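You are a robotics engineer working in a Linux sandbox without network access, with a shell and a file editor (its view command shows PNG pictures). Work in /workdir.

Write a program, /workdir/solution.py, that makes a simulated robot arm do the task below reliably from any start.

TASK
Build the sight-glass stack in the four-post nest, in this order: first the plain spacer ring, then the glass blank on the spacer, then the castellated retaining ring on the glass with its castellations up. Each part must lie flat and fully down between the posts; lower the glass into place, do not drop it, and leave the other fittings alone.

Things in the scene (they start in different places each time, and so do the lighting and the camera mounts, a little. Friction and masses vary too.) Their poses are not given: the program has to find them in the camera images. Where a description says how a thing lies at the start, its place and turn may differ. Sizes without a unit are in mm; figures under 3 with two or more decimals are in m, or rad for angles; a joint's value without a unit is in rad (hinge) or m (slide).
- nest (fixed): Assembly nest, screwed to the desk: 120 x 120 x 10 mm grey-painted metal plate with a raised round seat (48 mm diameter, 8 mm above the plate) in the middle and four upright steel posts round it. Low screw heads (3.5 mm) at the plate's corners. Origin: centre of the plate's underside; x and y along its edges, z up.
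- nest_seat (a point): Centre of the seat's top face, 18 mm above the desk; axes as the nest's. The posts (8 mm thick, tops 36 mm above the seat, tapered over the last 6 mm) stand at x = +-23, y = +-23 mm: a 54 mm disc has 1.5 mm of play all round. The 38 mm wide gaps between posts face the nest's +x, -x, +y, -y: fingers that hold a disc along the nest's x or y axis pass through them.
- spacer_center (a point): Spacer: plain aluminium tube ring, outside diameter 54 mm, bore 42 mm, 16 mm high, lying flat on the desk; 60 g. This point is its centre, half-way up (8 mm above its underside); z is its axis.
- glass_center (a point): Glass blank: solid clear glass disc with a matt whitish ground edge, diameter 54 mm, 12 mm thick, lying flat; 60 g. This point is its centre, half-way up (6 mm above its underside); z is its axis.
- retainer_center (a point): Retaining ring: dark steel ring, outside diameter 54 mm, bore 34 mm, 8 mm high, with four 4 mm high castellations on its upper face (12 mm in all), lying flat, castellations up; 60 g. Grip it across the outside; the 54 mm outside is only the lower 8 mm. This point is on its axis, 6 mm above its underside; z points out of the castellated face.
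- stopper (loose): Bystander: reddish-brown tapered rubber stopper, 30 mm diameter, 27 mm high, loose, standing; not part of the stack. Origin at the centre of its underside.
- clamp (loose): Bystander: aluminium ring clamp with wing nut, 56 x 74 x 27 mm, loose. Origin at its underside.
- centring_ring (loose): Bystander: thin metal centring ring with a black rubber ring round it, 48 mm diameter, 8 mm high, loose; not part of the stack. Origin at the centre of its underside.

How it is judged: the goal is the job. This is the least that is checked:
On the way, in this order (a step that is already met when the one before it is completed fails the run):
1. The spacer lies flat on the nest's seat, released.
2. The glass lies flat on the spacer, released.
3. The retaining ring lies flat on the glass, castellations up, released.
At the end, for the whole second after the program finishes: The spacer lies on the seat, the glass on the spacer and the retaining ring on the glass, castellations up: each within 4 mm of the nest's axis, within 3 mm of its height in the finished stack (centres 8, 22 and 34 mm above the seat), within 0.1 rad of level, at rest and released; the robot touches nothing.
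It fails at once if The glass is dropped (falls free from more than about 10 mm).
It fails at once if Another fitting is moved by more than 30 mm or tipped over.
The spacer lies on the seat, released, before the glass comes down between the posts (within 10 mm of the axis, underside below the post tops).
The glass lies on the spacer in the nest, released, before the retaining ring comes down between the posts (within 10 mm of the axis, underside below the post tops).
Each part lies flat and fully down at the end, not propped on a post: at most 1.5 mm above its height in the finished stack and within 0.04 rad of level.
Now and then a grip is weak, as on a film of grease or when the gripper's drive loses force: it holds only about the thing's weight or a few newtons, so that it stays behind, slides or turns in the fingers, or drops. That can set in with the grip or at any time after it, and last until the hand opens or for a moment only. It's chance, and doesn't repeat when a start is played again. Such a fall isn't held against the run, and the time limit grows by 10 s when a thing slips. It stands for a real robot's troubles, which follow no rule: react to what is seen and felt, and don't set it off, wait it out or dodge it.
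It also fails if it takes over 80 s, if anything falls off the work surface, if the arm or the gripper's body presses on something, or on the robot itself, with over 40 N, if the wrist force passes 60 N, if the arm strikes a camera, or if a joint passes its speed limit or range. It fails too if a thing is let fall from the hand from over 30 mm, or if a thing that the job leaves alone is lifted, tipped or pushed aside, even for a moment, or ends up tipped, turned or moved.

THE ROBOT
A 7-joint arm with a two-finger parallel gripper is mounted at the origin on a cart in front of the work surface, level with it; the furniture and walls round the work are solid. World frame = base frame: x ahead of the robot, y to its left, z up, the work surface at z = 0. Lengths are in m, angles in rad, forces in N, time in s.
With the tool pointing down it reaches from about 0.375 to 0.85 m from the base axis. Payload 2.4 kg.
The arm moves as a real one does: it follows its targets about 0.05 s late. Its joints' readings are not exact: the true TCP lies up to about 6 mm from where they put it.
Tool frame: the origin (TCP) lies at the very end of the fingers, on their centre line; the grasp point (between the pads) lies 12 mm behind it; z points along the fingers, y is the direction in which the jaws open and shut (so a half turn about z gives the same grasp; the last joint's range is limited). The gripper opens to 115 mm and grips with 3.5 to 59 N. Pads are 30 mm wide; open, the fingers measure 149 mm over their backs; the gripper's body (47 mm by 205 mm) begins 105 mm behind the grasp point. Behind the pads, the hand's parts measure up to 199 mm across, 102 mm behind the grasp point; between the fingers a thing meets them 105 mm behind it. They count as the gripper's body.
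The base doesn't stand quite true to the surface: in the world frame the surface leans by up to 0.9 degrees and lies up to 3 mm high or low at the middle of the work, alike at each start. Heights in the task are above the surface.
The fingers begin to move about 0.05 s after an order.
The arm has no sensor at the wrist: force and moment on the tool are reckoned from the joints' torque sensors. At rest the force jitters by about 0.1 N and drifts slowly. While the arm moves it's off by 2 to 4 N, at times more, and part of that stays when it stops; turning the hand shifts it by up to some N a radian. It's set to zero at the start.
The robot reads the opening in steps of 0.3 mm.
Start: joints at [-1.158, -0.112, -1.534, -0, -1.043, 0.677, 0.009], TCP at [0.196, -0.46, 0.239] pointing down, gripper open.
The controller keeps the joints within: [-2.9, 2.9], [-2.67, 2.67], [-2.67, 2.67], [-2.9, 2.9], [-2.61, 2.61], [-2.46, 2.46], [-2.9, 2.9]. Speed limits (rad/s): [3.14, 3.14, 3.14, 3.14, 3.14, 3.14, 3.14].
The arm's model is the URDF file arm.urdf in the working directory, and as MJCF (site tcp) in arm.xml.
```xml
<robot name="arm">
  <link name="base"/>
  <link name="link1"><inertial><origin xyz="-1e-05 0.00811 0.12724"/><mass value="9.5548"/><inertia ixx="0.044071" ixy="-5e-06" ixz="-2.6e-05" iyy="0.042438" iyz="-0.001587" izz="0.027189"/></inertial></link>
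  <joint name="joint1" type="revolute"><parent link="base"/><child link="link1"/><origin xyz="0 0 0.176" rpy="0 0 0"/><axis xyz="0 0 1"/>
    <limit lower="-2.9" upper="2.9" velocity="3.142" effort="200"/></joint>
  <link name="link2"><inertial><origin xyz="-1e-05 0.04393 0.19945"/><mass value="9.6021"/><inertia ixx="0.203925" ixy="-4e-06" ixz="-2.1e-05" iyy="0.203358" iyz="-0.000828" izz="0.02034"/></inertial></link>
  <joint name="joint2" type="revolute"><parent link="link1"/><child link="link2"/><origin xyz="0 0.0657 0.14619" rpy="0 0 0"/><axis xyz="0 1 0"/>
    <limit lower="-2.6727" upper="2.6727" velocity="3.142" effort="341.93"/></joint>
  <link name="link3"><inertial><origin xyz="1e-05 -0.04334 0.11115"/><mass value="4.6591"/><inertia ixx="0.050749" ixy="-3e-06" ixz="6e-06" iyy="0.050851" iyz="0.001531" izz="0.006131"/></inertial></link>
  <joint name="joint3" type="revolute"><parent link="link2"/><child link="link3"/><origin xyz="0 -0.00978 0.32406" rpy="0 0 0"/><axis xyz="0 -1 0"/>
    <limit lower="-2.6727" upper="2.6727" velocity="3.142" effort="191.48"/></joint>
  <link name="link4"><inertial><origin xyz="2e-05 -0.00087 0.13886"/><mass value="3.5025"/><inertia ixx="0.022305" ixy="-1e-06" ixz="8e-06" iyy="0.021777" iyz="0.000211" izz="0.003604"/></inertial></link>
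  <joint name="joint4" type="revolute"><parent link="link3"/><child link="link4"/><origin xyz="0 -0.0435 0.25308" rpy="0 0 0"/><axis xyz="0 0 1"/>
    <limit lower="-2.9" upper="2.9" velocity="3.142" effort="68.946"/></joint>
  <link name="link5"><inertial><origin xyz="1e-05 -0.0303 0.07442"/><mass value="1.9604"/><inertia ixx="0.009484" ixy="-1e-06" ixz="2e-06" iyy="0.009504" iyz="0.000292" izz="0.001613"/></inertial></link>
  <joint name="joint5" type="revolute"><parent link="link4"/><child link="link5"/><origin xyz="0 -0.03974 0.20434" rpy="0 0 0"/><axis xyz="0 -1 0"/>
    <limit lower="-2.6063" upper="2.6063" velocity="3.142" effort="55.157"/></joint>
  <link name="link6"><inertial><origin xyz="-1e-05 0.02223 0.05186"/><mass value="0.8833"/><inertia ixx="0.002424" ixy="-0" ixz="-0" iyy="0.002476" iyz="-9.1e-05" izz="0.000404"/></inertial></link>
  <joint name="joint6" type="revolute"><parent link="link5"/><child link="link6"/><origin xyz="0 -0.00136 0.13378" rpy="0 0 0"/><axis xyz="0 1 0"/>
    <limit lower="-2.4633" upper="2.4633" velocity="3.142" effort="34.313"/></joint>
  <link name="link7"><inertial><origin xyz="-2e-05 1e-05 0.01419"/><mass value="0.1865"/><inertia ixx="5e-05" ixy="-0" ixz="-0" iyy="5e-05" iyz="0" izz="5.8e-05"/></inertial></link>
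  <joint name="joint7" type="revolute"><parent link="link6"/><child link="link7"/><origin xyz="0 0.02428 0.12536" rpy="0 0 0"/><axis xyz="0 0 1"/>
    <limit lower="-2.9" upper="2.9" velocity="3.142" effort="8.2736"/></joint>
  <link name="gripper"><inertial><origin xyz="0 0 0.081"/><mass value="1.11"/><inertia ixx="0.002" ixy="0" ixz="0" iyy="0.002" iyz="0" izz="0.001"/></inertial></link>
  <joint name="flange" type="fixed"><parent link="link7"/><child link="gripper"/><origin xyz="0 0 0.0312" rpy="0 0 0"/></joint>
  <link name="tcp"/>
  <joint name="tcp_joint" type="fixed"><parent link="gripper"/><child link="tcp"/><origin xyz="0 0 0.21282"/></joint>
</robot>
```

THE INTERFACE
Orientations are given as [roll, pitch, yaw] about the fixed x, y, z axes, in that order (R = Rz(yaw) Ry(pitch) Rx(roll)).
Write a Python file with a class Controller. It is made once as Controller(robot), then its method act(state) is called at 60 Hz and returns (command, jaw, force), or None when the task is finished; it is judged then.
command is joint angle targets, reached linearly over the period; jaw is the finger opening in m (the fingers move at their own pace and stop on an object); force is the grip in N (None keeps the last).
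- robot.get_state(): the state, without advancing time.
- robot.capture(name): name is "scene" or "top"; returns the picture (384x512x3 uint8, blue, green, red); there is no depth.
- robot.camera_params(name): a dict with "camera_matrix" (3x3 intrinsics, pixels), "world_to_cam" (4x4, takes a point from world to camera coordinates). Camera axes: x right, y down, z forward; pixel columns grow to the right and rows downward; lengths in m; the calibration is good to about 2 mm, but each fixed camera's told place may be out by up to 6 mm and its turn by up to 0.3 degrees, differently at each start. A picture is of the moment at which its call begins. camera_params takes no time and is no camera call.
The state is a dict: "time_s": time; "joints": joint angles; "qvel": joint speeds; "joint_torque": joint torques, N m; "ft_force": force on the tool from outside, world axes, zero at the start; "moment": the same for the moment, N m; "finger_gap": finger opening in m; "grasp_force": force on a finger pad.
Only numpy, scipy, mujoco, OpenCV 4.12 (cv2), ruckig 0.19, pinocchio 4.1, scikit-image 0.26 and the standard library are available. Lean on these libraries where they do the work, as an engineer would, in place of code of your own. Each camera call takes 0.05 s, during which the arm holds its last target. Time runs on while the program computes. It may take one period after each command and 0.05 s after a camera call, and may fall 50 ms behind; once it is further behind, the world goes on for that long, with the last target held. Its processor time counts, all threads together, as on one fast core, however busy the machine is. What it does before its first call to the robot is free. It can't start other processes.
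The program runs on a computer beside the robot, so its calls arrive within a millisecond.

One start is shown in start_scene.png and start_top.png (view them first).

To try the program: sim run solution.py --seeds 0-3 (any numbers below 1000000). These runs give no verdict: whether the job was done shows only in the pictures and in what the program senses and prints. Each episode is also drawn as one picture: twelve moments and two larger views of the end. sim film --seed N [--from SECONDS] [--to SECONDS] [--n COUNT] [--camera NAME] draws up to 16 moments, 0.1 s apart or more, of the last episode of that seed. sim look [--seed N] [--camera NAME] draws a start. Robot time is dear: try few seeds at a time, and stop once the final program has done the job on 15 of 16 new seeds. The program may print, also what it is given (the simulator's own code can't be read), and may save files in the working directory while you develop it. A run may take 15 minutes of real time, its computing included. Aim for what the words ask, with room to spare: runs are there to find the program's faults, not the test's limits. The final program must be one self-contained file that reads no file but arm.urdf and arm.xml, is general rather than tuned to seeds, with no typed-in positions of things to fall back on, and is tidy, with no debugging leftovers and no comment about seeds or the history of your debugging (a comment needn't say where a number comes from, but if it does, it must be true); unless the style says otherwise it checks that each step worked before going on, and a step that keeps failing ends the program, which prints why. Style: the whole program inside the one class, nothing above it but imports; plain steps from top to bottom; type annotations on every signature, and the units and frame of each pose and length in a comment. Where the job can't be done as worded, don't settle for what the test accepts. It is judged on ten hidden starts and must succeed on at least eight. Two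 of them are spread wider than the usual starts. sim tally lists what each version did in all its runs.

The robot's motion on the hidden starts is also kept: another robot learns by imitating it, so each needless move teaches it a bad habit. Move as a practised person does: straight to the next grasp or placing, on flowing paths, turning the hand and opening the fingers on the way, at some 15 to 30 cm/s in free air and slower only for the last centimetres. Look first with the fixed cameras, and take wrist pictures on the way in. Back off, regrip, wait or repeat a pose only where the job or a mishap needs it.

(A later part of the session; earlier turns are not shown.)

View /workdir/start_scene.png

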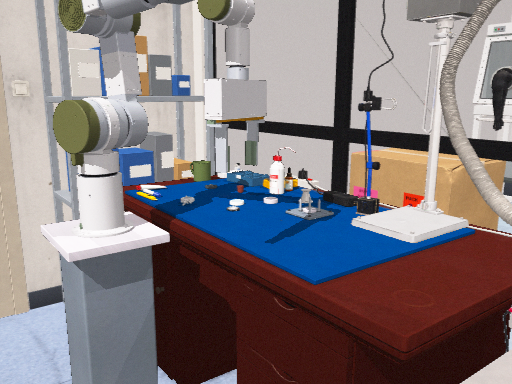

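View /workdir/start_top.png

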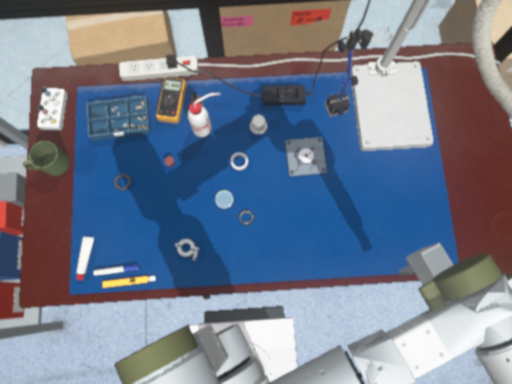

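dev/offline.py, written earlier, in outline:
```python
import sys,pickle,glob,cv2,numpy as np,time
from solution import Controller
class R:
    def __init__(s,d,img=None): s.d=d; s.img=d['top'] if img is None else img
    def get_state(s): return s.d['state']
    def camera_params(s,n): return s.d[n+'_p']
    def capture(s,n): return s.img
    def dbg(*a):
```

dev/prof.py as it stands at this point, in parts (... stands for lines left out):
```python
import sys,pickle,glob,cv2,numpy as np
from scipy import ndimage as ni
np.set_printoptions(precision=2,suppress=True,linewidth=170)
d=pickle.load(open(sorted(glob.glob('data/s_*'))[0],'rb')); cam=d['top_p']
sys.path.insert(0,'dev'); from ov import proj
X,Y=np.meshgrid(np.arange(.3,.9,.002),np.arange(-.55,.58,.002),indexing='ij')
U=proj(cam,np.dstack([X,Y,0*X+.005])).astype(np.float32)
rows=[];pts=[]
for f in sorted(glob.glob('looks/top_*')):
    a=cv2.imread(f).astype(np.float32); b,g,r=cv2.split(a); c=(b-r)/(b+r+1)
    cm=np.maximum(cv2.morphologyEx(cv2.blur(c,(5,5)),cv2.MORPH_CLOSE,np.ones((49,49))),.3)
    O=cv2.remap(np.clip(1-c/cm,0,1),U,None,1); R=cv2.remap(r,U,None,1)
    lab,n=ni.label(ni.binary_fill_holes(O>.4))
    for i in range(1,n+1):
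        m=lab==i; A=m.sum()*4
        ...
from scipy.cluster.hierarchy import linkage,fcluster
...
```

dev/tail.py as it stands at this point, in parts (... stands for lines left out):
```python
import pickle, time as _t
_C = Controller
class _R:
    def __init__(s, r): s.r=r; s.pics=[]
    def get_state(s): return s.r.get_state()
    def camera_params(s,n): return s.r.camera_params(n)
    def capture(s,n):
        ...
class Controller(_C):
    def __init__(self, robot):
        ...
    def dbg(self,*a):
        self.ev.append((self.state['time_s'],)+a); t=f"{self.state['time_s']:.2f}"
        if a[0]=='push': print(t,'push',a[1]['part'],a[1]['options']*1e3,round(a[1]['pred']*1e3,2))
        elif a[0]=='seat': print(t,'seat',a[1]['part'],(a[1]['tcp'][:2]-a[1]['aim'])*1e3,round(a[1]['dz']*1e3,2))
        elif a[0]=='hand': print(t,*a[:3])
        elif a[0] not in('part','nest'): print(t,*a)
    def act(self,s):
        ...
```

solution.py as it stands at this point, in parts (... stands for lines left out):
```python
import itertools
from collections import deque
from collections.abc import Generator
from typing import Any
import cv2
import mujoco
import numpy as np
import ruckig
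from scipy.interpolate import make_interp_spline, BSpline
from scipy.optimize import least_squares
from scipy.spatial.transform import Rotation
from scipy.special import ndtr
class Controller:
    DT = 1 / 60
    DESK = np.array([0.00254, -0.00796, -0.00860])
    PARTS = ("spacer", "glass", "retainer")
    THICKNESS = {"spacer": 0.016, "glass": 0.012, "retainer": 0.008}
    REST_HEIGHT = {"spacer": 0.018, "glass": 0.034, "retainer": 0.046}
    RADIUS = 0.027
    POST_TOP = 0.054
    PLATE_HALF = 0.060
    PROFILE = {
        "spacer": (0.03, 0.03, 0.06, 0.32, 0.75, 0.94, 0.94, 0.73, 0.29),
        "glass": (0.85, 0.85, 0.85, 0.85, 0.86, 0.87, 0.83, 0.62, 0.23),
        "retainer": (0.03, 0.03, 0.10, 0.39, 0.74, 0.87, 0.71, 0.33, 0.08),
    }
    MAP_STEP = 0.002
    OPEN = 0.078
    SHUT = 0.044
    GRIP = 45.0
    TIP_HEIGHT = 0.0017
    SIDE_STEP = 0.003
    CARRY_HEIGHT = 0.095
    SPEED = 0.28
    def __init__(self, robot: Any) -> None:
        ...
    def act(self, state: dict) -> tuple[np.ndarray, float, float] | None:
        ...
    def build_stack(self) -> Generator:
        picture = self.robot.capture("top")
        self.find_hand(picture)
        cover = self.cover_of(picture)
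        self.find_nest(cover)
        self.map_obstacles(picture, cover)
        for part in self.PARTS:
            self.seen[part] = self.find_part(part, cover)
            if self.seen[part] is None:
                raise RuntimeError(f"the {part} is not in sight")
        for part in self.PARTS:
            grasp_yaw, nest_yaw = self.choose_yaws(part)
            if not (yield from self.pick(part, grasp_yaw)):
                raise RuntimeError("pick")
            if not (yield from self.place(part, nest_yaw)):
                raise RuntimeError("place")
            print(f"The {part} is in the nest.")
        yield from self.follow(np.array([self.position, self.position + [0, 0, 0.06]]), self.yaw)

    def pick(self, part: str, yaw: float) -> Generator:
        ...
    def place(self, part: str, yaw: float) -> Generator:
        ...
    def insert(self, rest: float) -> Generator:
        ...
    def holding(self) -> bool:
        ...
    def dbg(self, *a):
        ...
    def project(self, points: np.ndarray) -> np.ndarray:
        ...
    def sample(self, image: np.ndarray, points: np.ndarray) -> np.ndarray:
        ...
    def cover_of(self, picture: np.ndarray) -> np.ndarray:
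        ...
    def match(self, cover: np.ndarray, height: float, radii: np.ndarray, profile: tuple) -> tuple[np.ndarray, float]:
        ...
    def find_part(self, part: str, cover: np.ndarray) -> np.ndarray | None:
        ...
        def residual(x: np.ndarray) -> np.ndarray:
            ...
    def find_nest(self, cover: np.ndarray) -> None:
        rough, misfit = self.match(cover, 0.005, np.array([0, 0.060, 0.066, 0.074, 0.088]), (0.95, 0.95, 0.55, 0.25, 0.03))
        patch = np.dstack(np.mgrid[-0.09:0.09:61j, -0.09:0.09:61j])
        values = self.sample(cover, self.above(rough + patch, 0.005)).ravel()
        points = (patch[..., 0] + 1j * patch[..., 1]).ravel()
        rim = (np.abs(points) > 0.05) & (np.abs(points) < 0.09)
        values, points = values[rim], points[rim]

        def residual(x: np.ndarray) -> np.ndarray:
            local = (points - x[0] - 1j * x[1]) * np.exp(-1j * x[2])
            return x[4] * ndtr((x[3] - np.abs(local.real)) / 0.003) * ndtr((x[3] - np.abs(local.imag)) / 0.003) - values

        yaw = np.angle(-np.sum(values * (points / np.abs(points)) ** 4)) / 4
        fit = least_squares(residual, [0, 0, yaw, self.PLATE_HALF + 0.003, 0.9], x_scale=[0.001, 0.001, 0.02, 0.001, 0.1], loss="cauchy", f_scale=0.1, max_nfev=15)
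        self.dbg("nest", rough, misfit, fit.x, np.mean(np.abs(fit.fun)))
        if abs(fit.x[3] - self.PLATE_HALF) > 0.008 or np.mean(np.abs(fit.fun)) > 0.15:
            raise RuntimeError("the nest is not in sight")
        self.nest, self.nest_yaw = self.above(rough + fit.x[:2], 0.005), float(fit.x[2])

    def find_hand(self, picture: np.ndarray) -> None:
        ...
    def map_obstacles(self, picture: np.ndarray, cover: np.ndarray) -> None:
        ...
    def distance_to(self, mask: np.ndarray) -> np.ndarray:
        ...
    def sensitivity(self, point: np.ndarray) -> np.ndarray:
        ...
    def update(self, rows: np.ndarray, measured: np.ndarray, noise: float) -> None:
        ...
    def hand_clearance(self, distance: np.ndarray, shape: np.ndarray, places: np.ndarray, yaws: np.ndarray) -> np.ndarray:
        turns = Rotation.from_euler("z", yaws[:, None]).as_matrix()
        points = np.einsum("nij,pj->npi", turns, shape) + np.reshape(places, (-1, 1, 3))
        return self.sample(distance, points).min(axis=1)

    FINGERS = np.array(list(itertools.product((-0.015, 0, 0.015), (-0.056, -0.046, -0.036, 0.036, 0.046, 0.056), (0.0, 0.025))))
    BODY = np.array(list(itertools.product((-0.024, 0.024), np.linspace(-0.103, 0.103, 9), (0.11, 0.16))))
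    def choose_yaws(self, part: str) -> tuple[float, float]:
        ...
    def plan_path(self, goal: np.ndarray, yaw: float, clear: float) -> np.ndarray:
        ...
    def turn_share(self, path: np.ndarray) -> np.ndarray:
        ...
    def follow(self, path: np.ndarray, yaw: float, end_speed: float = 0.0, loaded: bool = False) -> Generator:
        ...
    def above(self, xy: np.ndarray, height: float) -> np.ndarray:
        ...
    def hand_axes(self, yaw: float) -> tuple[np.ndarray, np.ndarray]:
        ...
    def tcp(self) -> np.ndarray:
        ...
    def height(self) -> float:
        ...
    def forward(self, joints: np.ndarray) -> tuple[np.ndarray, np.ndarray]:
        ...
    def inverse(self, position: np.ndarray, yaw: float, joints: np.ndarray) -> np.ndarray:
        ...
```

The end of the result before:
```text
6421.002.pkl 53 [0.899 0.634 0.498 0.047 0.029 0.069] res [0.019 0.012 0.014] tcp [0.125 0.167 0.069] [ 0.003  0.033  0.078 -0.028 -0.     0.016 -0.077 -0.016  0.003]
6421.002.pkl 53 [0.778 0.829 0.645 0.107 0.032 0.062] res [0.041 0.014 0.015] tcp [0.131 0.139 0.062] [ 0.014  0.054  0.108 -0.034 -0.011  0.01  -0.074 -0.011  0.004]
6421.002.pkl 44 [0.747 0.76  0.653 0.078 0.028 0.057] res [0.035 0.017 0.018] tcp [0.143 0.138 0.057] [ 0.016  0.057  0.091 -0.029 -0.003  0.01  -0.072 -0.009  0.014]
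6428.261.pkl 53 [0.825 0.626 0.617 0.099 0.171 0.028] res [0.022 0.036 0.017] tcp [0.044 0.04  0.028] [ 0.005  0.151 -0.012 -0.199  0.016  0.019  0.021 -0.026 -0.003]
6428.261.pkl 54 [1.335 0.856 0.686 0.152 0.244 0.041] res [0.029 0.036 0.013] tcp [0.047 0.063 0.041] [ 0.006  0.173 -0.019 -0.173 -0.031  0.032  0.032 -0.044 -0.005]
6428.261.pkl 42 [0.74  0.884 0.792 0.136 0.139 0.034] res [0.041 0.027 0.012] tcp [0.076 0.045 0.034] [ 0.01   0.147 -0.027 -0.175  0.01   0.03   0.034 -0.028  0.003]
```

```bash
cd /workdir; cat > dev/yaws.py <<'E'
import sys; sys.path.insert(0,'dev')
from offline import *
D=[pickle.load(open(f,'rb')) for f in sorted(glob.glob('data/s_*'))]
out=[]
for f in sorted(glob.glob('looks/top_*'))+D:
    c=Controller(R(D[0],cv2.imread(f)) if isinstance(f,str) else R(f)); rec={}
    def dbg(*a): rec[a[0]]=a
    c.dbg=dbg; c.act(D[0]['state'])
    for p in c.PARTS:
        g,n=c.choose_yaws(p); c.yaw=n
        im=cv2.resize(c.robot.img,None,fx=3,fy=3,interpolation=cv2.INTER_CUBIC); im[cv2.resize(c.tall_distance,None,fx=3,fy=3)<0,2]=0
        Rz=cv2.Rodrigues(np.array([0,0,g]))[0]; o=c.above(c.seen[p][:2],0)
        for S,col in((c.FINGERS*[1,1,0],(0,0,255)),(c.BODY*[1,1,0],(0,255,255))):
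            for q in S@Rz.T+o: cv2.circle(im,((c.project(q)+.5)*3).astype(int),2,col,-1)
        u,v=(c.project(o)*3).astype(int); im=im[v-150:v+150,u-150:u+150].copy(); cv2.putText(im,f"{rec['yaw'][4]:.1f} {rec['yaw'][5]:.1f} d{g-n:.1f}",(5,20),0,.7,(255,255,255),2)
        out.append((rec['yaw'][4]+abs(g-n)*.1,im))
out.sort(key=lambda a:-a[0]); im=[o[1] for o in out[:20]]
cv2.imwrite('m.png',np.vstack([np.hstack(im[i*5:i*5+5]) for i in range(4)]))
E
python dev/yaws.py
```

View /workdir/m.png

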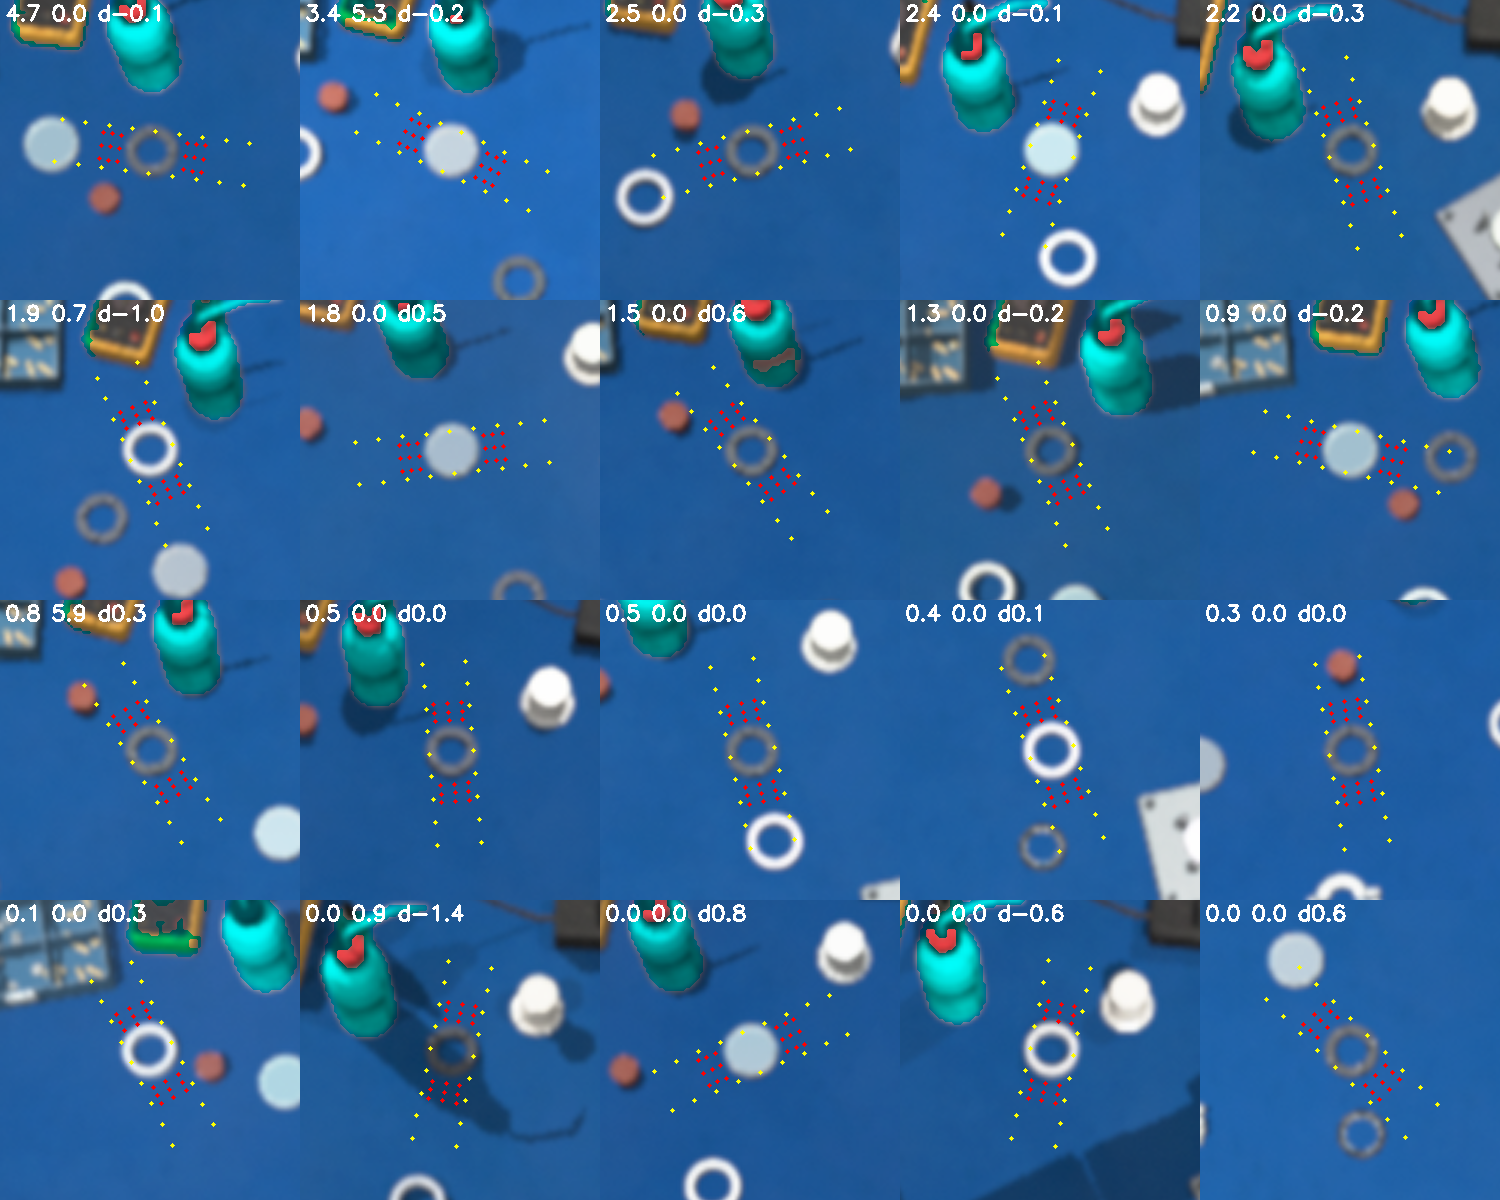

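```bash
cd /workdir; cp solution.py dev/v1.py; cat > solution.py <<'E'
import itertools
from collections import deque
from collections.abc import Generator
from typing import Any

import cv2
import mujoco
import numpy as np
import ruckig
from scipy.interpolate import BSpline, make_interp_spline
from scipy.optimize import least_squares
from scipy.spatial.transform import Rotation
from scipy.special import ndtr


class Controller:
    """Stacks the spacer, the glass and the retaining ring in the four-post nest.

    One picture from the top camera shows the nest, the parts and the hand. The hand's outline
    tells how far the camera's told pose is out; what is felt at each grasp and each placing
    refines that. Steps that take time are generators that yield once per control period.

    Units are m, rad, N and s. Points are in the world frame. A "height" is measured up from the
    desk. A "yaw" is the turn of the tool's x axis about world z, the tool pointing at the desk.
    A "seen" point is where the picture puts a thing, before the camera's error is allowed for.
    """

    PERIOD = 1 / 60  # s

    # The cell, as the arm's joint readings have it; rows multiply (1, x, y), world frame, m.
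    DESK_Z = np.array([0.00254, -0.00796, -0.00860])  # z of the desk, measured by touch
    ARM_ERROR = np.array([[-0.0036, 0.0, 0.0], [-0.0054, 0.0, 0.0]])  # xy, fitted to felt grasps

    # The parts and the nest, m.
    PARTS = ("spacer", "glass", "retainer")
    RADIUS = 0.027
    RIM = {"spacer": 0.016, "glass": 0.012, "retainer": 0.008}  # thickness at the outside
    THICKNESS = {"spacer": 0.016, "glass": 0.012, "retainer": 0.012}  # thickness in all
    REST_HEIGHT = {"spacer": 0.018, "glass": 0.034, "retainer": 0.046}  # underside, in the stack
    POST_HEIGHT = 0.054
    PLATE_HALF_WIDTH = 0.060

    # How fully each part hides the mat in the top picture (0..1), by distance from its axis (m).
    PROFILE_RADII = np.arange(0.002, 0.036, 0.004)
    PROFILE = {
        "spacer": (0.03, 0.03, 0.06, 0.32, 0.75, 0.94, 0.94, 0.73, 0.29),
        "glass": (0.85, 0.85, 0.85, 0.85, 0.86, 0.87, 0.83, 0.62, 0.23),
        "retainer": (0.03, 0.03, 0.10, 0.39, 0.74, 0.87, 0.71, 0.33, 0.08),
    }
    MAP_STEP = 0.002  # m between the points of the search grid

    # The hand.
    OPEN, WIDE_OPEN, SHUT = 0.078, 0.096, 0.040  # finger gaps, m
    FIRM, LIGHT = 45.0, 3.5  # grips, N
    FINGER_THICKNESS = 0.017  # m
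    TOOL_LENGTH = 0.2128  # m from the flange to the TCP
    BODY_CORNERS = np.array(list(itertools.product(  # tool frame, m
        (-0.0235, 0.0235), (-0.1025, 0.1025), (-TOOL_LENGTH, -0.126))))

    # Motion.
    TIP_HEIGHT = 0.0017  # m, fingertips above the underside of a gripped part
    SIDE_STEP = 0.003  # m off centre along the jaws, so that it is known which pad touches first
    CROSSING_HEIGHT = 0.090  # m, fingertips on the way between the parts and the nest
    SPEED, ENTRY_SPEED = 0.27, 0.03  # m/s in free air, and between the tips of the posts
    TRIES = 4

    def __init__(self, robot: Any) -> None:
        self.robot = robot
        self.model = mujoco.MjModel.from_xml_path("arm.xml")
        self.data = mujoco.MjData(self.model)
        self.desk_lean = Rotation.from_rotvec([self.DESK_Z[2], -self.DESK_Z[1], 0.0])
        self.grid = np.dstack(np.mgrid[0.26:0.90:self.MAP_STEP, -0.58:0.60:self.MAP_STEP])  # xy, m

        # Kalman filter: the camera's shift (3, m) and turn (3, rad), and the nest's own xy error (m).
        self.error = np.zeros(8)
        self.covariance = np.diag(np.square([0.0035] * 3 + [0.0025] * 3 + [0.0007] * 2))

        self.seen: dict[str, np.ndarray] = {}  # each part's centre, world frame, m
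        self.disturbed: set[str] = set()  # parts that have been touched since they were seen
        self.wrenches: deque[np.ndarray] = deque(maxlen=12)  # force, and moment about the TCP
        self.steps = self.build_stack()

        camera = robot.camera_params("top")
        self.intrinsics = np.array(camera["camera_matrix"])
        self.world_to_cam = np.array(camera["world_to_cam"])
        self.eye = np.linalg.inv(self.world_to_cam)[:3, 3]  # the camera's place, world frame, m

        # What is commanded: TCP position (world frame, m), yaw, finger gap and grip.
        self.state = robot.get_state()
        self.joints = np.array(self.state["joints"])
        self.position, rotation = self.forward(self.joints)
        self.yaw = float(np.arctan2(rotation[1, 0], rotation[0, 0]))
        self.jaw, self.grip = self.state["finger_gap"], self.FIRM
        self.home = self.position.copy()
        # The hand's slant at the start (rotation vector, world frame, rad) fades out on the way.
        self.slant = (Rotation.from_matrix(rotation) * self.upright(self.yaw).inv()).as_rotvec()

    def act(self, state: dict) -> tuple[np.ndarray, float, float] | None:
        self.state = state
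        force = np.array(state["ft_force"])
        moment = state["moment"] - np.cross([0.0, 0.0, -self.TOOL_LENGTH], force)
        self.wrenches.append(np.r_[force, moment])
        try:
            next(self.steps)
        except StopIteration:
            return None
        except RuntimeError as reason:
            print(f"Stopped: {reason}.")
            return None
        self.slant *= 0.96
        rotation = Rotation.from_rotvec(self.slant) * self.upright(self.yaw)
        self.joints = self.inverse(self.position, rotation, self.joints)
        return self.joints, self.jaw, self.grip

    # ------------------------------------------------------------------ the job

    def build_stack(self) -> Generator[None, None, None]:
        self.survey()
        for part in self.PARTS:
            yield from self.fit_part(part)
            print(f"The {part} lies in the nest.")
        yield from self.rise_to(self.CROSSING_HEIGHT + 0.015)

    def survey(self) -> None:
        """Finds the hand, the nest, the obstacles and the parts in one picture."""
        picture = self.robot.capture("top")
        cover = self.mat_cover(picture)
        self.calibrate_on_hand(picture)
        self.nest, self.nest_yaw = self.find_nest(cover)
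        self.occupied = (cover > 0.6).astype(np.uint8)
        self.tall_distance = self.distance_map(self.find_tall_things(picture, cover))
        for part in self.PARTS:
            seen = self.find_part(part, cover)
            if seen is None:
                raise RuntimeError(f"the {part} is not in sight")
            self.seen[part] = seen

    def fit_part(self, part: str) -> Generator[None, None, None]:
        """Takes one part from the desk to its place in the stack, starting over after a mishap."""
        centre = self.project(self.seen[part]).round().astype(int)
        cv2.circle(self.occupied, centre, round(0.037 / self.pixel_size()), 0, -1)
        opening = self.OPEN
        for _ in range(self.TRIES):
            grasp_yaw, place_yaw = self.choose_yaws(part, opening)
            if not (yield from self.pick(part, grasp_yaw, opening)):
                print(f"Missed the {part}.")
                opening = self.WIDE_OPEN
                yield from self.look_for(part)
                continue

            if (yield from self.place(part, place_yaw)):
                return
            if self.holding():
                print(f"The {part} does not go in; it needs a new grip.")
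                yield from self.put_back(part)
                continue

            print(f"Lost hold of the {part}.")
            if np.linalg.norm(self.position - self.grasp_point) < 0.045:
                continue  # It stayed behind, under the hand.
            over_nest = np.linalg.norm(self.position[:2] - self.locate(self.nest)) < 0.015
            if not over_nest and (yield from self.look_for(part)):
                continue
            if (yield from self.settle_in_nest(part, place_yaw)):
                return
            if not (over_nest and (yield from self.look_for(part))):
                raise RuntimeError(f"the {part} fell and lies flat neither on the mat nor in the nest")
        raise RuntimeError(f"the {part} is not in the nest after {self.TRIES} tries")

    def pick(self, part: str, yaw: float, opening: float) -> Generator[None, None, bool]:
        """Grips the part across its outside (opening in m). True if it is held firmly."""
        seen, across = self.seen[part], self.hand_axes(yaw)[1]
        fresh = part not in self.disturbed
        aim = self.locate(seen) + fresh * self.SIDE_STEP * across
        self.jaw, self.grip = opening, self.FIRM
        if np.linalg.norm(aim - self.position[:2]) < 0.015:
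            yield from self.open_fingers(opening)
        yield from self.travel(self.above(aim, 0.020), yaw, end_speed=0.05)
        yield from self.feel_down(self.TIP_HEIGHT, 0.05)
        if self.height() > 0.005:
            return False

        pushed = yield from self.close_fingers()
        if not self.holding():
            return False
        self.grasp_point, self.grasp_yaw = self.tcp(), yaw

        # The first pad pushed the part to the middle; how far tells where the part really lay.
        offset = across @ (self.grasp_point[:2] - seen[:2])
        rows = across[None] @ self.sensitivity(seen)
        if fresh and pushed is not None:
            sides = offset + np.array([-pushed, pushed])
            self.update_error(rows, sides[[np.argmin(np.abs(sides - rows @ self.error))]], 0.0008)
        self.seen[part] = seen + np.r_[across * (offset - rows @ self.error), 0.0]
        self.disturbed.add(part)

        for _ in range(self.TRIES):
            if self.state["grasp_force"] > self.FIRM / 2:
                return self.holding()
            print(f"The grip on the {part} is weak; gripping again.")
            yield from self.open_fingers(self.OPEN)
            yield from self.close_fingers()
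        return False

    def place(self, part: str, yaw: float) -> Generator[None, None, bool]:
        """Carries the held part to the nest and lowers it in. True if it lies there, released."""
        # The jaws centred the part, but along the pads it sits as far off as it was gripped.
        seen = self.seen[part]
        along_pads = np.outer(self.hand_axes(yaw)[0], self.hand_axes(self.grasp_yaw)[0])
        seen_aim = self.nest[:2] - along_pads @ (seen[:2] - self.grasp_point[:2])
        rows = self.sensitivity(self.nest) - along_pads @ self.sensitivity(seen)
        rows[:, 6:] = np.eye(2)
        tip = self.grasp_point[2] - self.above(self.grasp_point[:2], 0.0)[2]
        entry = self.above(seen_aim + rows @ self.error, self.POST_HEIGHT + tip + 0.010)
        if not (yield from self.travel(entry, yaw, self.ENTRY_SPEED, loaded=True)):
            return False

        outcome = yield from self.insert(part, self.REST_HEIGHT[part] + tip)
        if outcome == "seated":
            self.update_error(rows, self.tcp()[:2] - seen_aim, 0.001)
        if outcome in ("seated", "unsure"):
            yield from self.open_fingers(self.OPEN)
        return outcome == "seated"

    def insert(self, part: str, rest: float) -> Generator[None, None, str]:
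        """Lowers the held part until the fingertips are at height `rest` (m), giving way to the posts.

        Returns "seated", "unsure" (down, but not felt to sit as it should), "blocked" or "lost".
        """
        start = self.position[:2].copy()
        zero = np.mean(self.wrenches, axis=0)
        stalled = 0.0  # s
        for _ in range(round(6.0 / self.PERIOD)):
            if not self.holding():
                return "lost"
            wrench = np.mean(list(self.wrenches)[-3:], axis=0) - zero
            left = self.height() - rest
            if left < 0.001 and wrench[2] > 3.0:
                return "seated" if self.grip == self.FIRM else "unsure"
            if left < -0.0015:
                return "unsure"

            if np.linalg.norm(wrench[:3]) < 3.5:
                zero += 0.04 * wrench
            else:
                # A post pushes the part sideways on its taper, and tips it with its top.
                push = wrench[:2] + np.array([wrench[4], -wrench[3]]) / self.RADIUS
                self.position[:2] += 0.008 * self.PERIOD * push / max(np.linalg.norm(push), 6.0)
            if np.linalg.norm(self.position[:2] - start) > 0.012:
                break

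            # Stalled just short of its place, it has shifted in the fingers: let it slide level.
            stalled = stalled + self.PERIOD if wrench[2] > 5.0 and left < self.RIM[part] else 0.0
            if stalled > 0.7:
                self.grip = self.LIGHT

            top_speed = self.ENTRY_SPEED if self.height() > self.POST_HEIGHT - 0.006 else 0.045
            speed = np.clip(5.0 * (self.position[2] - self.above(start, rest)[2]), 0.010, top_speed)
            self.position[2] -= speed * self.PERIOD * np.clip((9.0 - wrench[2]) / 7.0, -0.5, 1.0)
            yield
        return "blocked" if self.grip == self.FIRM else "unsure"

    # ------------------------------------------------------------------ mishaps

    def look_for(self, part: str) -> Generator[None, None, bool]:
        """Finds the part on the mat again, moving the arm out of the view only if it has to."""
        bearing = max(np.arctan2(self.position[1], self.position[0]) - 0.6, -1.1)
        aside = self.above(0.45 * np.array([np.cos(bearing), np.sin(bearing)]), 0.12)  # world, m
        for viewpoint in (None, aside, self.home):
            if viewpoint is not None:
                yield from self.travel(viewpoint, self.yaw)
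            cover = self.mat_cover(self.robot.capture("top"))
            cover[cv2.dilate(self.occupied, np.ones((3, 3))) > 0] = 0.0
            seen = self.find_part(part, cover)
            if seen is not None:
                self.seen[part] = seen
                self.disturbed.discard(part)
                return True
        return False

    def put_back(self, part: str) -> Generator[None, None, None]:
        """Sets the held part down where it was taken from, so that it lies level again."""
        goal = self.above(self.grasp_point[:2], 0.030)
        if (yield from self.travel(goal, self.grasp_yaw, self.ENTRY_SPEED, loaded=True)):
            zero = np.mean(self.wrenches, axis=0)[2]
            while self.height() > self.TIP_HEIGHT and self.wrenches[-1][2] - zero < 12.0:
                if self.wrenches[-1][2] - zero > 4.0:
                    self.grip = self.LIGHT
                self.position[2] -= 0.02 * self.PERIOD
                yield
            yield from self.open_fingers(self.OPEN)
        yield from self.look_for(part)

    def settle_in_nest(self, part: str, yaw: float) -> Generator[None, None, bool]:
        """Feels for the top of a part that may have fallen into the nest, and frees it if it is
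        propped on a post. True if it lies fully down, False if it is not there."""
        rest = self.REST_HEIGHT[part]
        centre = self.locate(self.nest) + self.error[6:]
        for _ in range(self.TRIES):
            clear = self.POST_HEIGHT + self.THICKNESS[part] + 0.012
            if np.linalg.norm(self.position[:2] - centre) < 0.015:
                yield from self.rise_to(clear)
            self.jaw = self.SHUT
            yield from self.travel(self.above(centre, clear), yaw)
            yield from self.wait_for_fingers()
            yield from self.feel_down(rest + 0.002, self.ENTRY_SPEED)
            top = self.height()
            yield from self.rise_to(top + 0.006)
            if top < rest + 0.005:
                return False
            yield from self.open_fingers(self.WIDE_OPEN)
            if top < rest + self.THICKNESS[part] + 0.0012:
                return True

            # Closing the jaws on it draws it off the post; the next round takes the other axis.
            print(f"The {part} is propped on a post.")
            yield from self.wait_for_fingers()
            yield from self.feel_down(max(top - self.THICKNESS[part] - 0.004, rest + 0.002), 0.04)
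            self.grip = self.LIGHT
            yield from self.close_fingers()
            yield from self.insert(part, rest + self.TIP_HEIGHT)
            yield from self.open_fingers(self.OPEN)
            yaw += np.pi / 2 if yaw < np.pi else -np.pi / 2
        raise RuntimeError(f"the {part} stays propped on a post")

    # ------------------------------------------------------------------ fingers

    def holding(self) -> bool:
        return abs(self.state["finger_gap"] - 2 * self.RADIUS) < 0.004

    def open_fingers(self, opening: float) -> Generator[None, None, None]:
        """Opens to `opening` (m), and returns as soon as the pads are well clear of a part."""
        self.jaw = opening
        for _ in range(round(1.5 / self.PERIOD)):
            if self.state["finger_gap"] > 2 * self.RADIUS + 0.007:
                return
            yield
        raise RuntimeError("the fingers do not open")

    def close_fingers(self) -> Generator[None, None, float | None]:
        """Closes until the fingers stop. Returns how far (m) the first pad to touch pushed the
        part, or None if a finger was touching something from the start."""
        self.jaw = self.SHUT
        gaps, forces = yield from self.wait_for_fingers()
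        first = np.argmax(forces > 0.02)
        return max((gaps[first - 1] + gaps[first]) / 4 - self.RADIUS, 0.0) if first else None

    def wait_for_fingers(self) -> Generator[None, None, tuple[np.ndarray, np.ndarray]]:
        """Waits until the fingers stand still. Returns the gaps (m) and pad forces (N) on the way."""
        gaps, forces = [], []
        while len(gaps) < 8 or abs(gaps[-3] - gaps[-1]) > 0.0005:
            yield
            gaps.append(self.state["finger_gap"])
            forces.append(self.state["grasp_force"])
        return np.array(gaps), np.array(forces)

    # ------------------------------------------------------------------ seeing

    def project(self, points: np.ndarray) -> np.ndarray:
        """Pixels (column, row) of world points (m)."""
        rays = (points @ self.world_to_cam[:3, :3].T + self.world_to_cam[:3, 3]) @ self.intrinsics.T
        return rays[..., :2] / rays[..., 2:]

    def pixel_size(self) -> float:
        """Width of one pixel on the desk, m."""
        return float(self.eye[2] / self.intrinsics[0, 0])

    def sample(self, image: np.ndarray, points: np.ndarray) -> np.ndarray:
        """The image's values at a two-dimensional array of world points (m)."""
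        pixels = self.project(points).astype(np.float32)
        return cv2.remap(image, pixels, None, cv2.INTER_LINEAR, borderMode=cv2.BORDER_REPLICATE)

    def mat_cover(self, picture: np.ndarray) -> np.ndarray:
        """Per pixel, 0 for the bare blue mat, lit or in shadow, up to 1 for a thing on it."""
        blue, _, red = cv2.split(picture.astype(np.float32))
        blueness = (blue - red) / (blue + red + 1)
        mat = cv2.morphologyEx(cv2.blur(blueness, (5, 5)), cv2.MORPH_CLOSE, np.ones((59, 59)))
        return np.clip(1 - blueness / np.maximum(mat, 0.3), 0, 1)

    def best_match(self, cover: np.ndarray, height: float, radii: np.ndarray,
                   profile: tuple[float, ...]) -> np.ndarray:
        """World xy (m) at which the cover, at this height (m), is most like a round profile."""
        half = round(radii[-1] / self.MAP_STEP)
        radius = self.MAP_STEP * np.hypot(*np.mgrid[-half:half + 1, -half:half + 1])
        misfit = cv2.matchTemplate(
            self.sample(cover, self.above(self.grid, height)),
            np.interp(radius, radii, profile).astype(np.float32),
            cv2.TM_SQDIFF, mask=(radius <= radii[-1]).astype(np.float32))
        row, column = np.unravel_index(np.argmin(misfit), misfit.shape)
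        return self.grid[row + half, column + half]

    def find_part(self, part: str, cover: np.ndarray) -> np.ndarray | None:
        """The part's seen centre (world frame, m), or None if it does not lie flat in plain view."""
        height, profile = self.RIM[part] / 2, self.PROFILE[part]
        rough = self.best_match(cover, height, self.PROFILE_RADII, profile)
        patch = np.dstack(np.mgrid[-0.034:0.034:35j, -0.034:0.034:35j])
        inside = np.linalg.norm(patch, axis=2) < 0.034
        values = self.sample(cover, self.above(rough + patch, height))[inside]

        def residual(x: np.ndarray) -> np.ndarray:  # x: shift (2, m), shrinking (m), contrast
            radius = np.linalg.norm(patch[inside] - x[:2], axis=1)
            return x[3] * np.interp(radius + x[2], self.PROFILE_RADII, profile) - values

        fit = least_squares(residual, [0, 0, 0, 1], x_scale=[0.001, 0.001, 0.001, 0.1],
                            loss="soft_l1", f_scale=0.1, max_nfev=8)
        if np.sqrt(np.mean(fit.fun**2)) > 0.13 or abs(fit.x[2]) > 0.003 or fit.x[3] < 0.7:
            return None
        return self.above(rough + fit.x[:2] + self.ARM_ERROR @ np.r_[1, rough], height)

    def find_nest(self, cover: np.ndarray) -> tuple[np.ndarray, float]:
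        """The plate's seen centre (world frame, m) and its turn about world z (rad)."""
        height = 0.005
        rough = self.best_match(cover, height, np.array([0.060, 0.066, 0.074, 0.088]),
                                (0.95, 0.55, 0.25, 0.03))
        patch = np.dstack(np.mgrid[-0.09:0.09:61j, -0.09:0.09:61j])
        points = patch[..., 0] + 1j * patch[..., 1]
        border = (np.abs(points) > 0.05) & (np.abs(points) < 0.09)
        points, values = points[border], self.sample(cover, self.above(rough + patch, height))[border]

        def residual(x: np.ndarray) -> np.ndarray:  # x: shift (2, m), turn, half width (m), contrast
            local = (points - x[0] - 1j * x[1]) * np.exp(-1j * x[2])
            inside = (x[3] - np.abs([local.real, local.imag])) / self.pixel_size()
            return x[4] * ndtr(inside).prod(axis=0) - values

        turn = np.angle(-np.sum(values * (points / np.abs(points)) ** 4)) / 4
        fit = least_squares(residual, [0, 0, turn, self.PLATE_HALF_WIDTH + 0.003, 0.9],
                            x_scale=[0.001, 0.001, 0.02, 0.001, 0.1], loss="cauchy", f_scale=0.1,
                            max_nfev=15)
        if abs(fit.x[3] - self.PLATE_HALF_WIDTH) > 0.008 or np.mean(np.abs(fit.fun)) > 0.15:
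            raise RuntimeError("the nest is not in sight")
        return self.above(rough + fit.x[:2] + self.ARM_ERROR @ np.r_[1, rough], height), fit.x[2]

    def find_tall_things(self, picture: np.ndarray, cover: np.ndarray) -> np.ndarray:
        """Mask of the large pale things that stand at the back of the mat, such as the wash bottle."""
        pale = ((cover > 0.7) & (picture[..., 0] > 80)).astype(np.uint8)
        pale[round(self.project(self.above(np.array([0.5, 0.0]), 0.0))[1]):] = 0
        cv2.circle(pale, self.project(self.nest).round().astype(int),
                   round(1.5 * self.PLATE_HALF_WIDTH / self.pixel_size()), 0, -1)
        _, labels, stats, _ = cv2.connectedComponentsWithStats(
            cv2.morphologyEx(pale, cv2.MORPH_CLOSE, np.ones((3, 3))))
        large = stats[:, 2:4].max(axis=1) * self.pixel_size() > 0.10
        return (large[labels] & (labels > 0)).astype(np.uint8)

    def distance_map(self, mask: np.ndarray) -> np.ndarray:
        """Per pixel, the distance on the desk (m) to the mask; negative inside it."""
        outside, inside = (cv2.distanceTransform(m, cv2.DIST_L2, 5) for m in (1 - mask, mask))
        return (outside - inside) * self.pixel_size()

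    # ------------------------------------------------------------------ the camera's error

    def calibrate_on_hand(self, picture: np.ndarray) -> None:
        """Matches the outline of the gripper's grey body to its coloured background."""
        tcp, rotation = self.forward(self.state["joints"])
        corners = self.BODY_CORNERS @ rotation.T + tcp  # world frame, m
        hull = cv2.convexHull(self.project(corners).astype(np.float32), returnPoints=False).ravel()
        points, normals = [], []
        for a, b in zip(corners[hull], corners[np.roll(hull, -1)]):
            right, down = self.project(b) - self.project(a)
            for point in np.linspace(a, b, int(np.linalg.norm(b - a) / 0.003))[2:-2]:
                if point[0] > tcp[0] + 0.045:  # The arm hides the rest.
                    points.append(point)
                    normals.append(np.array([down, -right]) / np.hypot(down, right))

        colour = np.ptp(picture, axis=2).astype(np.float32)
        slope = np.dstack([cv2.Sobel(colour, -1, 1, 0), cv2.Sobel(colour, -1, 0, 1)]) / 8
        shift = np.zeros(3)  # world frame, m
        for reach in (0.024, 0.002):
            steps = np.linspace(-reach, reach, 29)
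            shifts = shift + np.array(list(itertools.product(steps, steps, [0.0])))
            sharpness = np.einsum("spk,pk->s", self.sample(slope, shifts[:, None] + points), normals)
            shift = shifts[np.argmax(sharpness)]
        if sharpness.max() / len(points) < 5.0:
            raise RuntimeError("the hand is not in sight")
        self.update_error(self.sensitivity(np.mean(points, axis=0)), -shift[:2], 0.001)

    def sensitivity(self, seen: np.ndarray) -> np.ndarray:
        """The 2 x 8 matrix that takes `self.error` to the xy correction (m) of a seen point."""
        ray = seen - self.eye
        moved = np.c_[np.eye(3), np.cross(np.eye(3), ray).T, np.zeros((3, 2))]
        return moved[:2] - np.outer(ray[:2] / ray[2], moved[2])

    def locate(self, seen: np.ndarray) -> np.ndarray:
        """World xy (m) to which the TCP must go to be over a seen point."""
        return seen[:2] + self.sensitivity(seen) @ self.error

    def update_error(self, rows: np.ndarray, measured: np.ndarray, noise: float) -> None:
        """Kalman update with the measurement `rows @ error = measured`, good to `noise` (m)."""
        spread = rows @ self.covariance @ rows.T + noise**2 * np.eye(len(rows))
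        gain = self.covariance @ rows.T @ np.linalg.inv(spread)
        self.error = self.error + gain @ (measured - rows @ self.error)
        self.covariance = self.covariance - gain @ rows @ self.covariance

    # ------------------------------------------------------------------ planning

    def hand_points(self, places: np.ndarray, yaws: np.ndarray, half_length: float,
                    half_width: float, up: float) -> np.ndarray:
        """For each TCP place (world frame, m) and yaw, points on a level section of the hand
        `up` above the fingertips, `half_length` along the jaws and `half_width` across (m)."""
        section = np.array(list(itertools.product(
            (-half_width, 0.0, half_width), np.linspace(-half_length, half_length, 13), [up])))
        turns = Rotation.from_euler("z", yaws[:, None]).as_matrix()
        return np.einsum("nij,pj->npi", turns, section) + np.reshape(places, (-1, 1, 3))

    def body_room(self, places: np.ndarray, yaws: np.ndarray) -> np.ndarray:
        """For each TCP place (world frame, m) and yaw, the body's distance (m) from tall things.

        An upright thing that reaches a point hides both that point and the desk below it."""
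        body = self.hand_points(places, yaws, 0.103, 0.024, 0.11)
        below = self.above(body[..., :2], 0.0)
        return np.maximum(*(self.sample(self.tall_distance, p) for p in (body, below))).min(axis=1)

    def choose_yaws(self, part: str, opening: float) -> tuple[float, float]:
        """Yaws for gripping and for placing that keep the hand clear with the least turning."""
        part_place, nest_place = self.above(self.seen[part][:2], 0.0), self.above(self.nest[:2], 0.02)
        grasp_yaws = self.nest_yaw + np.arange(-36, 108) * np.pi / 36
        place_yaws = self.nest_yaw + np.arange(-2, 6) * np.pi / 2
        costs = []  # in radians of turning that it is worth to avoid them
        for place, yaws in ((part_place, grasp_yaws), (nest_place, place_yaws)):
            last_joint = np.arctan2(place[1], place[0]) + np.pi - yaws
            overhang = self.sample(self.tall_distance, self.hand_points(place, yaws, 0.103, 0.024, 0.17))
            costs.append(100 * (np.abs(last_joint) > 2.6)
                         + 400 * np.maximum(0.020 - self.body_room(place, yaws), 0)
                         + 40 * np.maximum(0.010 - overhang.min(axis=1), 0))
        distance = self.distance_map(self.occupied)
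        reach = opening / 2 + self.FINGER_THICKNESS + self.SIDE_STEP
        room = np.min([self.sample(distance, self.hand_points(part_place, grasp_yaws, reach, 0.015, up))
                       for up in (0.0, 0.025)], axis=(0, 2))
        costs[0] += 400 * np.maximum(0.012 - room, 0) + 0.5 * np.abs(grasp_yaws - self.yaw)
        total = costs[0][:, None] + costs[1] + 1.2 * np.abs(grasp_yaws[:, None] - place_yaws)
        i, j = np.unravel_index(np.argmin(total), total.shape)
        return float(grasp_yaws[i]), float(place_yaws[j])

    def plan_path(self, goal: np.ndarray, yaw: float) -> np.ndarray:
        """Poses (x, y, z, yaw; world frame, m and rad) from the present one to the goal: up, over
        and down in one curve, bowed towards the robot if a tall thing is in the way."""
        start, turn = self.position, yaw - self.yaw
        if np.linalg.norm((goal - start)[:2]) < 0.015:
            share = np.linspace(0, 1, 50)
            return np.c_[np.linspace(start, goal, 50), self.yaw + turn * share**2 * (3 - 2 * share)]

        leave, arrive = (np.maximum(p, self.above(p[:2], self.CROSSING_HEIGHT)) for p in (start, goal))
        up = [start, (start + leave) / 2] if leave[2] - start[2] > 0.005 else []
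        down = [(arrive + goal) / 2, goal] if arrive[2] - goal[2] > 0.005 else []
        inward = -np.r_[(leave + arrive)[:2], 0.0] / np.linalg.norm((leave + arrive)[:2])
        options = []
        for bow in (0.0, 0.04, 0.08, 0.12):
            middle = (leave + arrive) / 2 + bow * inward
            bend = min(0.5, 0.08 / np.linalg.norm(middle - leave))
            corners = np.array([*up, leave, leave + bend * (middle - leave), middle,
                                arrive + bend * (middle - arrive), arrive, *down])
            knots = np.r_[[0] * 4, np.linspace(0, 1, len(corners) - 3), [1] * 4]
            path = BSpline(knots, corners, 4)(np.linspace(0, 1, 400))
            share = self.run_along(path[:, :2])
            share /= share[-1]
            yaws = self.yaw + turn * share**2 * (3 - 2 * share)
            room = self.body_room(path[::8], yaws[::8])
            shortfall = max(min(0.015, room[0], room[-1]) - room.min(), 0.0)
            options.append((shortfall + 0.02 * bow, np.c_[path, yaws]))
        return min(options, key=lambda option: option[0])[1]

    def run_along(self, points: np.ndarray) -> np.ndarray:
        """Distance (m) along a chain of points to each of them."""
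        return np.r_[0.0, np.cumsum(np.linalg.norm(np.diff(points, axis=0), axis=1))]

    # ------------------------------------------------------------------ moving

    def travel(self, goal: np.ndarray, yaw: float, end_speed: float = 0.0,
               loaded: bool = False) -> Generator[None, None, bool]:
        """Moves the TCP to the goal (world frame, m), arriving at `end_speed` (m/s).

        If `loaded`, brakes and returns False as soon as the part is gone from the fingers."""
        poses = self.plan_path(goal, yaw)
        run = self.run_along(poses * [1, 1, 1, 0.05])  # A radian of turning counts as 5 cm.
        if run[-1] < 0.001:
            return True
        pose_at = make_interp_spline(run, poses, k=1)
        twist = np.max(np.abs(np.diff(poses[:, 3])) / np.diff(run))  # rad/m

        timing = ruckig.Ruckig(1, self.PERIOD)
        request, step = ruckig.InputParameter(1), ruckig.OutputParameter(1)
        request.current_position, request.target_position = [0.0], [run[-1]]
        request.target_velocity = [min(end_speed, 3.0 * run[-1])]
        request.max_velocity = [self.SPEED / max(1.0, twist * self.SPEED / 1.8)]
        request.max_acceleration, request.min_acceleration, request.max_jerk = [0.5], [-0.4], [3.0]
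        kept, result = True, ruckig.Result.Working
        while result == ruckig.Result.Working:
            if loaded and kept and not self.holding():
                kept = False
                request.control_interface = ruckig.ControlInterface.Velocity
                request.target_velocity, request.min_acceleration, request.max_jerk = [0.0], [-1.2], [15.0]
            result = timing.update(request, step)
            step.pass_to_input(request)
            pose = pose_at(step.new_position[0])
            self.position, self.yaw = pose[:3], float(pose[3])
            yield
        return kept

    def rise_to(self, height: float) -> Generator[None, None, None]:
        """Lifts the fingertips straight up to this height (m), unless they are above it."""
        yield from self.travel(np.maximum(self.position, self.above(self.position[:2], height)), self.yaw)

    def feel_down(self, height: float, speed: float) -> Generator[None, None, None]:
        """Lowers the empty fingers to this height (m) at up to `speed` (m/s), or until they touch."""
        floor = self.above(self.position[:2], height)[2]
        while self.position[2] > floor and self.state["grasp_force"] < 0.5:
            self.position[2] -= min(speed, 0.008 + 6.0 * (self.position[2] - floor)) * self.PERIOD
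            yield

    # ------------------------------------------------------------------ geometry

    def above(self, xy: np.ndarray, height: float) -> np.ndarray:
        """World points (m) at this height (m) over world xy (m)."""
        z = self.DESK_Z[0] + xy @ self.DESK_Z[1:] + height
        return np.concatenate([xy, z[..., None]], axis=-1)

    def hand_axes(self, yaw: float) -> tuple[np.ndarray, np.ndarray]:
        """World xy directions along the pads and across the jaws."""
        return np.array([np.cos(yaw), np.sin(yaw)]), np.array([np.sin(yaw), -np.cos(yaw)])

    def upright(self, yaw: float) -> Rotation:
        """The tool's orientation in the world frame when it stands square on the desk."""
        return self.desk_lean * Rotation.from_euler("xyz", [np.pi, 0.0, yaw])

    def tcp(self) -> np.ndarray:
        """The TCP by the joints' readings, world frame, m."""
        return self.forward(self.state["joints"])[0]

    def height(self) -> float:
        """Height of the fingertips, m."""
        tcp = self.tcp()
        return float(tcp[2] - self.above(tcp[:2], 0.0)[2])

    def forward(self, joints: np.ndarray) -> tuple[np.ndarray, np.ndarray]:
        """The TCP's position (m) and rotation matrix, world frame."""
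        self.data.qpos[:] = joints
        mujoco.mj_kinematics(self.model, self.data)
        site = self.data.site("tcp")
        return site.xpos.copy(), site.xmat.reshape(3, 3).copy()

    def inverse(self, position: np.ndarray, rotation: Rotation, joints: np.ndarray) -> np.ndarray:
        """Joint angles next to `joints` that put the TCP at this pose (world frame, m)."""
        jacobian = np.zeros((6, 7))
        for _ in range(2):
            now, matrix = self.forward(joints)
            mujoco.mj_comPos(self.model, self.data)
            mujoco.mj_jacSite(self.model, self.data, jacobian[:3], jacobian[3:], self.model.site("tcp").id)
            miss = np.r_[position - now, (rotation * Rotation.from_matrix(matrix.T)).as_rotvec()]
            joints = joints + jacobian.T @ np.linalg.solve(jacobian @ jacobian.T + 1e-5 * np.eye(6), miss)
        return joints
E
cat > dev/tail.py <<'E'

import pickle, time as _t
_C = Controller
class _R:
    def __init__(s, r): s.r=r; s.pics=[]
    def get_state(s): return s.r.get_state()
    def camera_params(s,n): return s.r.camera_params(n)
    def capture(s,n):
        a=s.r.capture(n); s.pics.append((n,a)); return a
class Controller(_C):
    def __init__(self, robot):
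        self.log=[]; self.ev=[]; self.part=None; self.weak=False; super().__init__(_R(robot)); np.set_printoptions(precision=2,suppress=True,linewidth=200)
    def say(self,*a): print(f"{self.state['time_s']:.2f}",*a)
    def fit_part(self,part):
        self.part=part; yield from super().fit_part(part)
    def update_error(self,rows,m,noise):
        self.ev.append(dict(t=self.state['time_s'],rows=rows,m=m,noise=noise,seen=None if self.part is None else self.seen[self.part].copy(),nest=getattr(self,'nest',None),arm=self.ARM_ERROR,part=self.part,tcp=self.tcp()))
        self.say('innov',(m-rows@self.error)*1e3,f'yaw {self.yaw:.2f}'); super().update_error(rows,m,noise)
    def insert(self,part,rest):
        n=len(self.log); o=yield from super().insert(part,rest)
        F=np.array([l['ft_force'] for l in self.log[n:]] or [[0,0,0]]); F=F-F[:8].mean(0)
        self.say('insert',o,f'dz {1e3*(self.height()-rest):.2f} dur {len(F)/60:.2f} Fmax',np.abs(F[:-3]).max(0,initial=0)); return o
    def inject(self,o): return o
    def act(self,s):
        o=super().act(s)
        w=self.holding() and self.jaw<.05 and s['grasp_force']<30 and self.height()>.005
        if w!=self.weak: self.say('WEAK' if w else 'weak over',round(s['grasp_force'],2),round(s['finger_gap'],4),round(self.height(),4)); self.weak=w
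        self.log.append(dict(s,pc=self.position.copy(),pm=self.tcp(),h=self.height(),yaw=self.yaw,qc=self.joints.copy(),jaw=self.jaw))
        if o is None:
            fn=f'/workdir/data/q_{_t.time():.3f}.pkl'; print(fn)
            pickle.dump(dict(log=self.log,ev=self.ev,pics=self.robot.pics,top_p=self.robot.camera_params('top'),scene_p=self.robot.camera_params('scene'),state=self.log[0],top=self.robot.pics[0][1],end=self.robot.capture('scene'),nest=getattr(self,'nest',None)),open(fn,'wb'))
            return None
        return self.inject(o)
E
cat > dev/off2.py <<'E'
import sys; sys.path.insert(0,'dev')
from offline import *
import solution
D=[pickle.load(open(f,'rb')) for f in sorted(glob.glob('data/s_*'))]
fits=[]; ls=solution.least_squares
def spy(*a,**k):
    f=ls(*a,**k); fits.append(f); return f
solution.least_squares=spy
P={}
for f in sorted(glob.glob('looks/top_*'))+D:
    c=Controller(R(D[0],cv2.imread(f)) if isinstance(f,str) else R(f)); c.calibrate_on_hand=lambda p:None; c.ARM_ERROR=np.zeros((2,3))
    c.survey(); cov=c.mat_cover(c.robot.img)
    for p in c.PARTS:
        c.find_part(p,cov); ft=fits[-1]; P.setdefault(p,[]).append([np.sqrt(np.mean(ft.fun**2)),ft.x[2]*1e3,ft.x[3]])
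        c2=cov.copy(); cv2.circle(c2,c.project(c.seen[p]).round().astype(int),13,0,-1); r=c.find_part(p,c2); ft=fits[-1]
        P.setdefault(p+' second',[]).append([np.sqrt(np.mean(ft.fun**2)),ft.x[2]*1e3,ft.x[3],r is not None])
        a=c.best_match(cov,0.005,c.PROFILE_RADII,c.PROFILE[p]); b=c.best_match(c2,0.005,c.PROFILE_RADII,c.PROFILE[p])
        pt=np.dstack(np.mgrid[-.034:.034:35j,-.034:.034:35j]); rr=np.linalg.norm(pt,axis=2); T=np.interp(rr,c.PROFILE_RADII,c.PROFILE[p])
        P.setdefault(p+' ssd',[]).append([np.sqrt(((c.sample(cov,c.above(x+pt,.005))-T)**2)[rr<.034].mean()) for x in(a,b)])
for k,v in P.items(): print(k,'\n',np.percentile(v,[0,50,100],axis=0))
for s,g in ((.0197,.02),(.0357,.02),(.0017,.066)):
    c.position=c.above(np.array([.55,-.2]),s); ps=c.plan_path(c.above(np.array([.55,.2]),g),c.yaw); h=ps[:,2]-c.above(ps[:,:2],0)[:,2]
    print([round(h[np.argmax(ps[:,1]+.2>l)]*1e3) for l in(.002,.005,.01,.02,.04)],[round(h[np.argmax(.2-ps[:,1]<l)]*1e3) for l in(.002,.005,.01,.02,.04)])
E
python dev/off2.py
```

```text
spacer 
 [[ 0.0329 -0.5451  0.9537]
 [ 0.045  -0.1054  1.0246]
 [ 0.0731  0.4062  1.1194]]
spacer second 
 [[0.0608 1.72   0.7771 0.    ]
 [0.0822 2.3217 0.8618 1.    ]
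 [0.1778 2.9793 1.1429 1.    ]]
spacer ssd 
 [[0.0461 0.1618]
 [0.0688 0.2175]
 [0.1165 0.254 ]]
glass 
 [[ 0.0258 -2.1098  0.9181]
 [ 0.0372 -0.1338  1.0121]
 [ 0.0625  0.8462  1.0953]]
glass second 
 [[ 0.0516 -4.6068  0.7571  0.    ]
 [ 0.084  -1.1304  1.1653  1.    ]
 [ 0.1219 -0.1927  1.1716  1.    ]]
glass ssd 
 [[0.0411 0.1499]
 [0.0618 0.1874]
 [0.1064 0.1974]]
retainer 
 [[ 0.0253 -0.6356  0.8796]
 [ 0.04   -0.0714  1.0307]
 [ 0.0615  0.2969  1.1223]]
retainer second 
 [[ 0.0441 -2.4316  0.7461  1.    ]
 [ 0.0739  2.5634  0.868   1.    ]
 [ 0.0929  2.951   1.2254  1.    ]]
retainer ssd 
 [[0.0454 0.1642]
 [0.0651 0.2074]
 [0.1017 0.2294]]
[58, 67, 74, 81, 87] [57, 66, 74, 81, 87]
[65, 72, 78, 83, 88] [57, 66, 74, 81, 87]
[49, 61, 70, 79, 86] [79, 82, 84, 87, 89]
```

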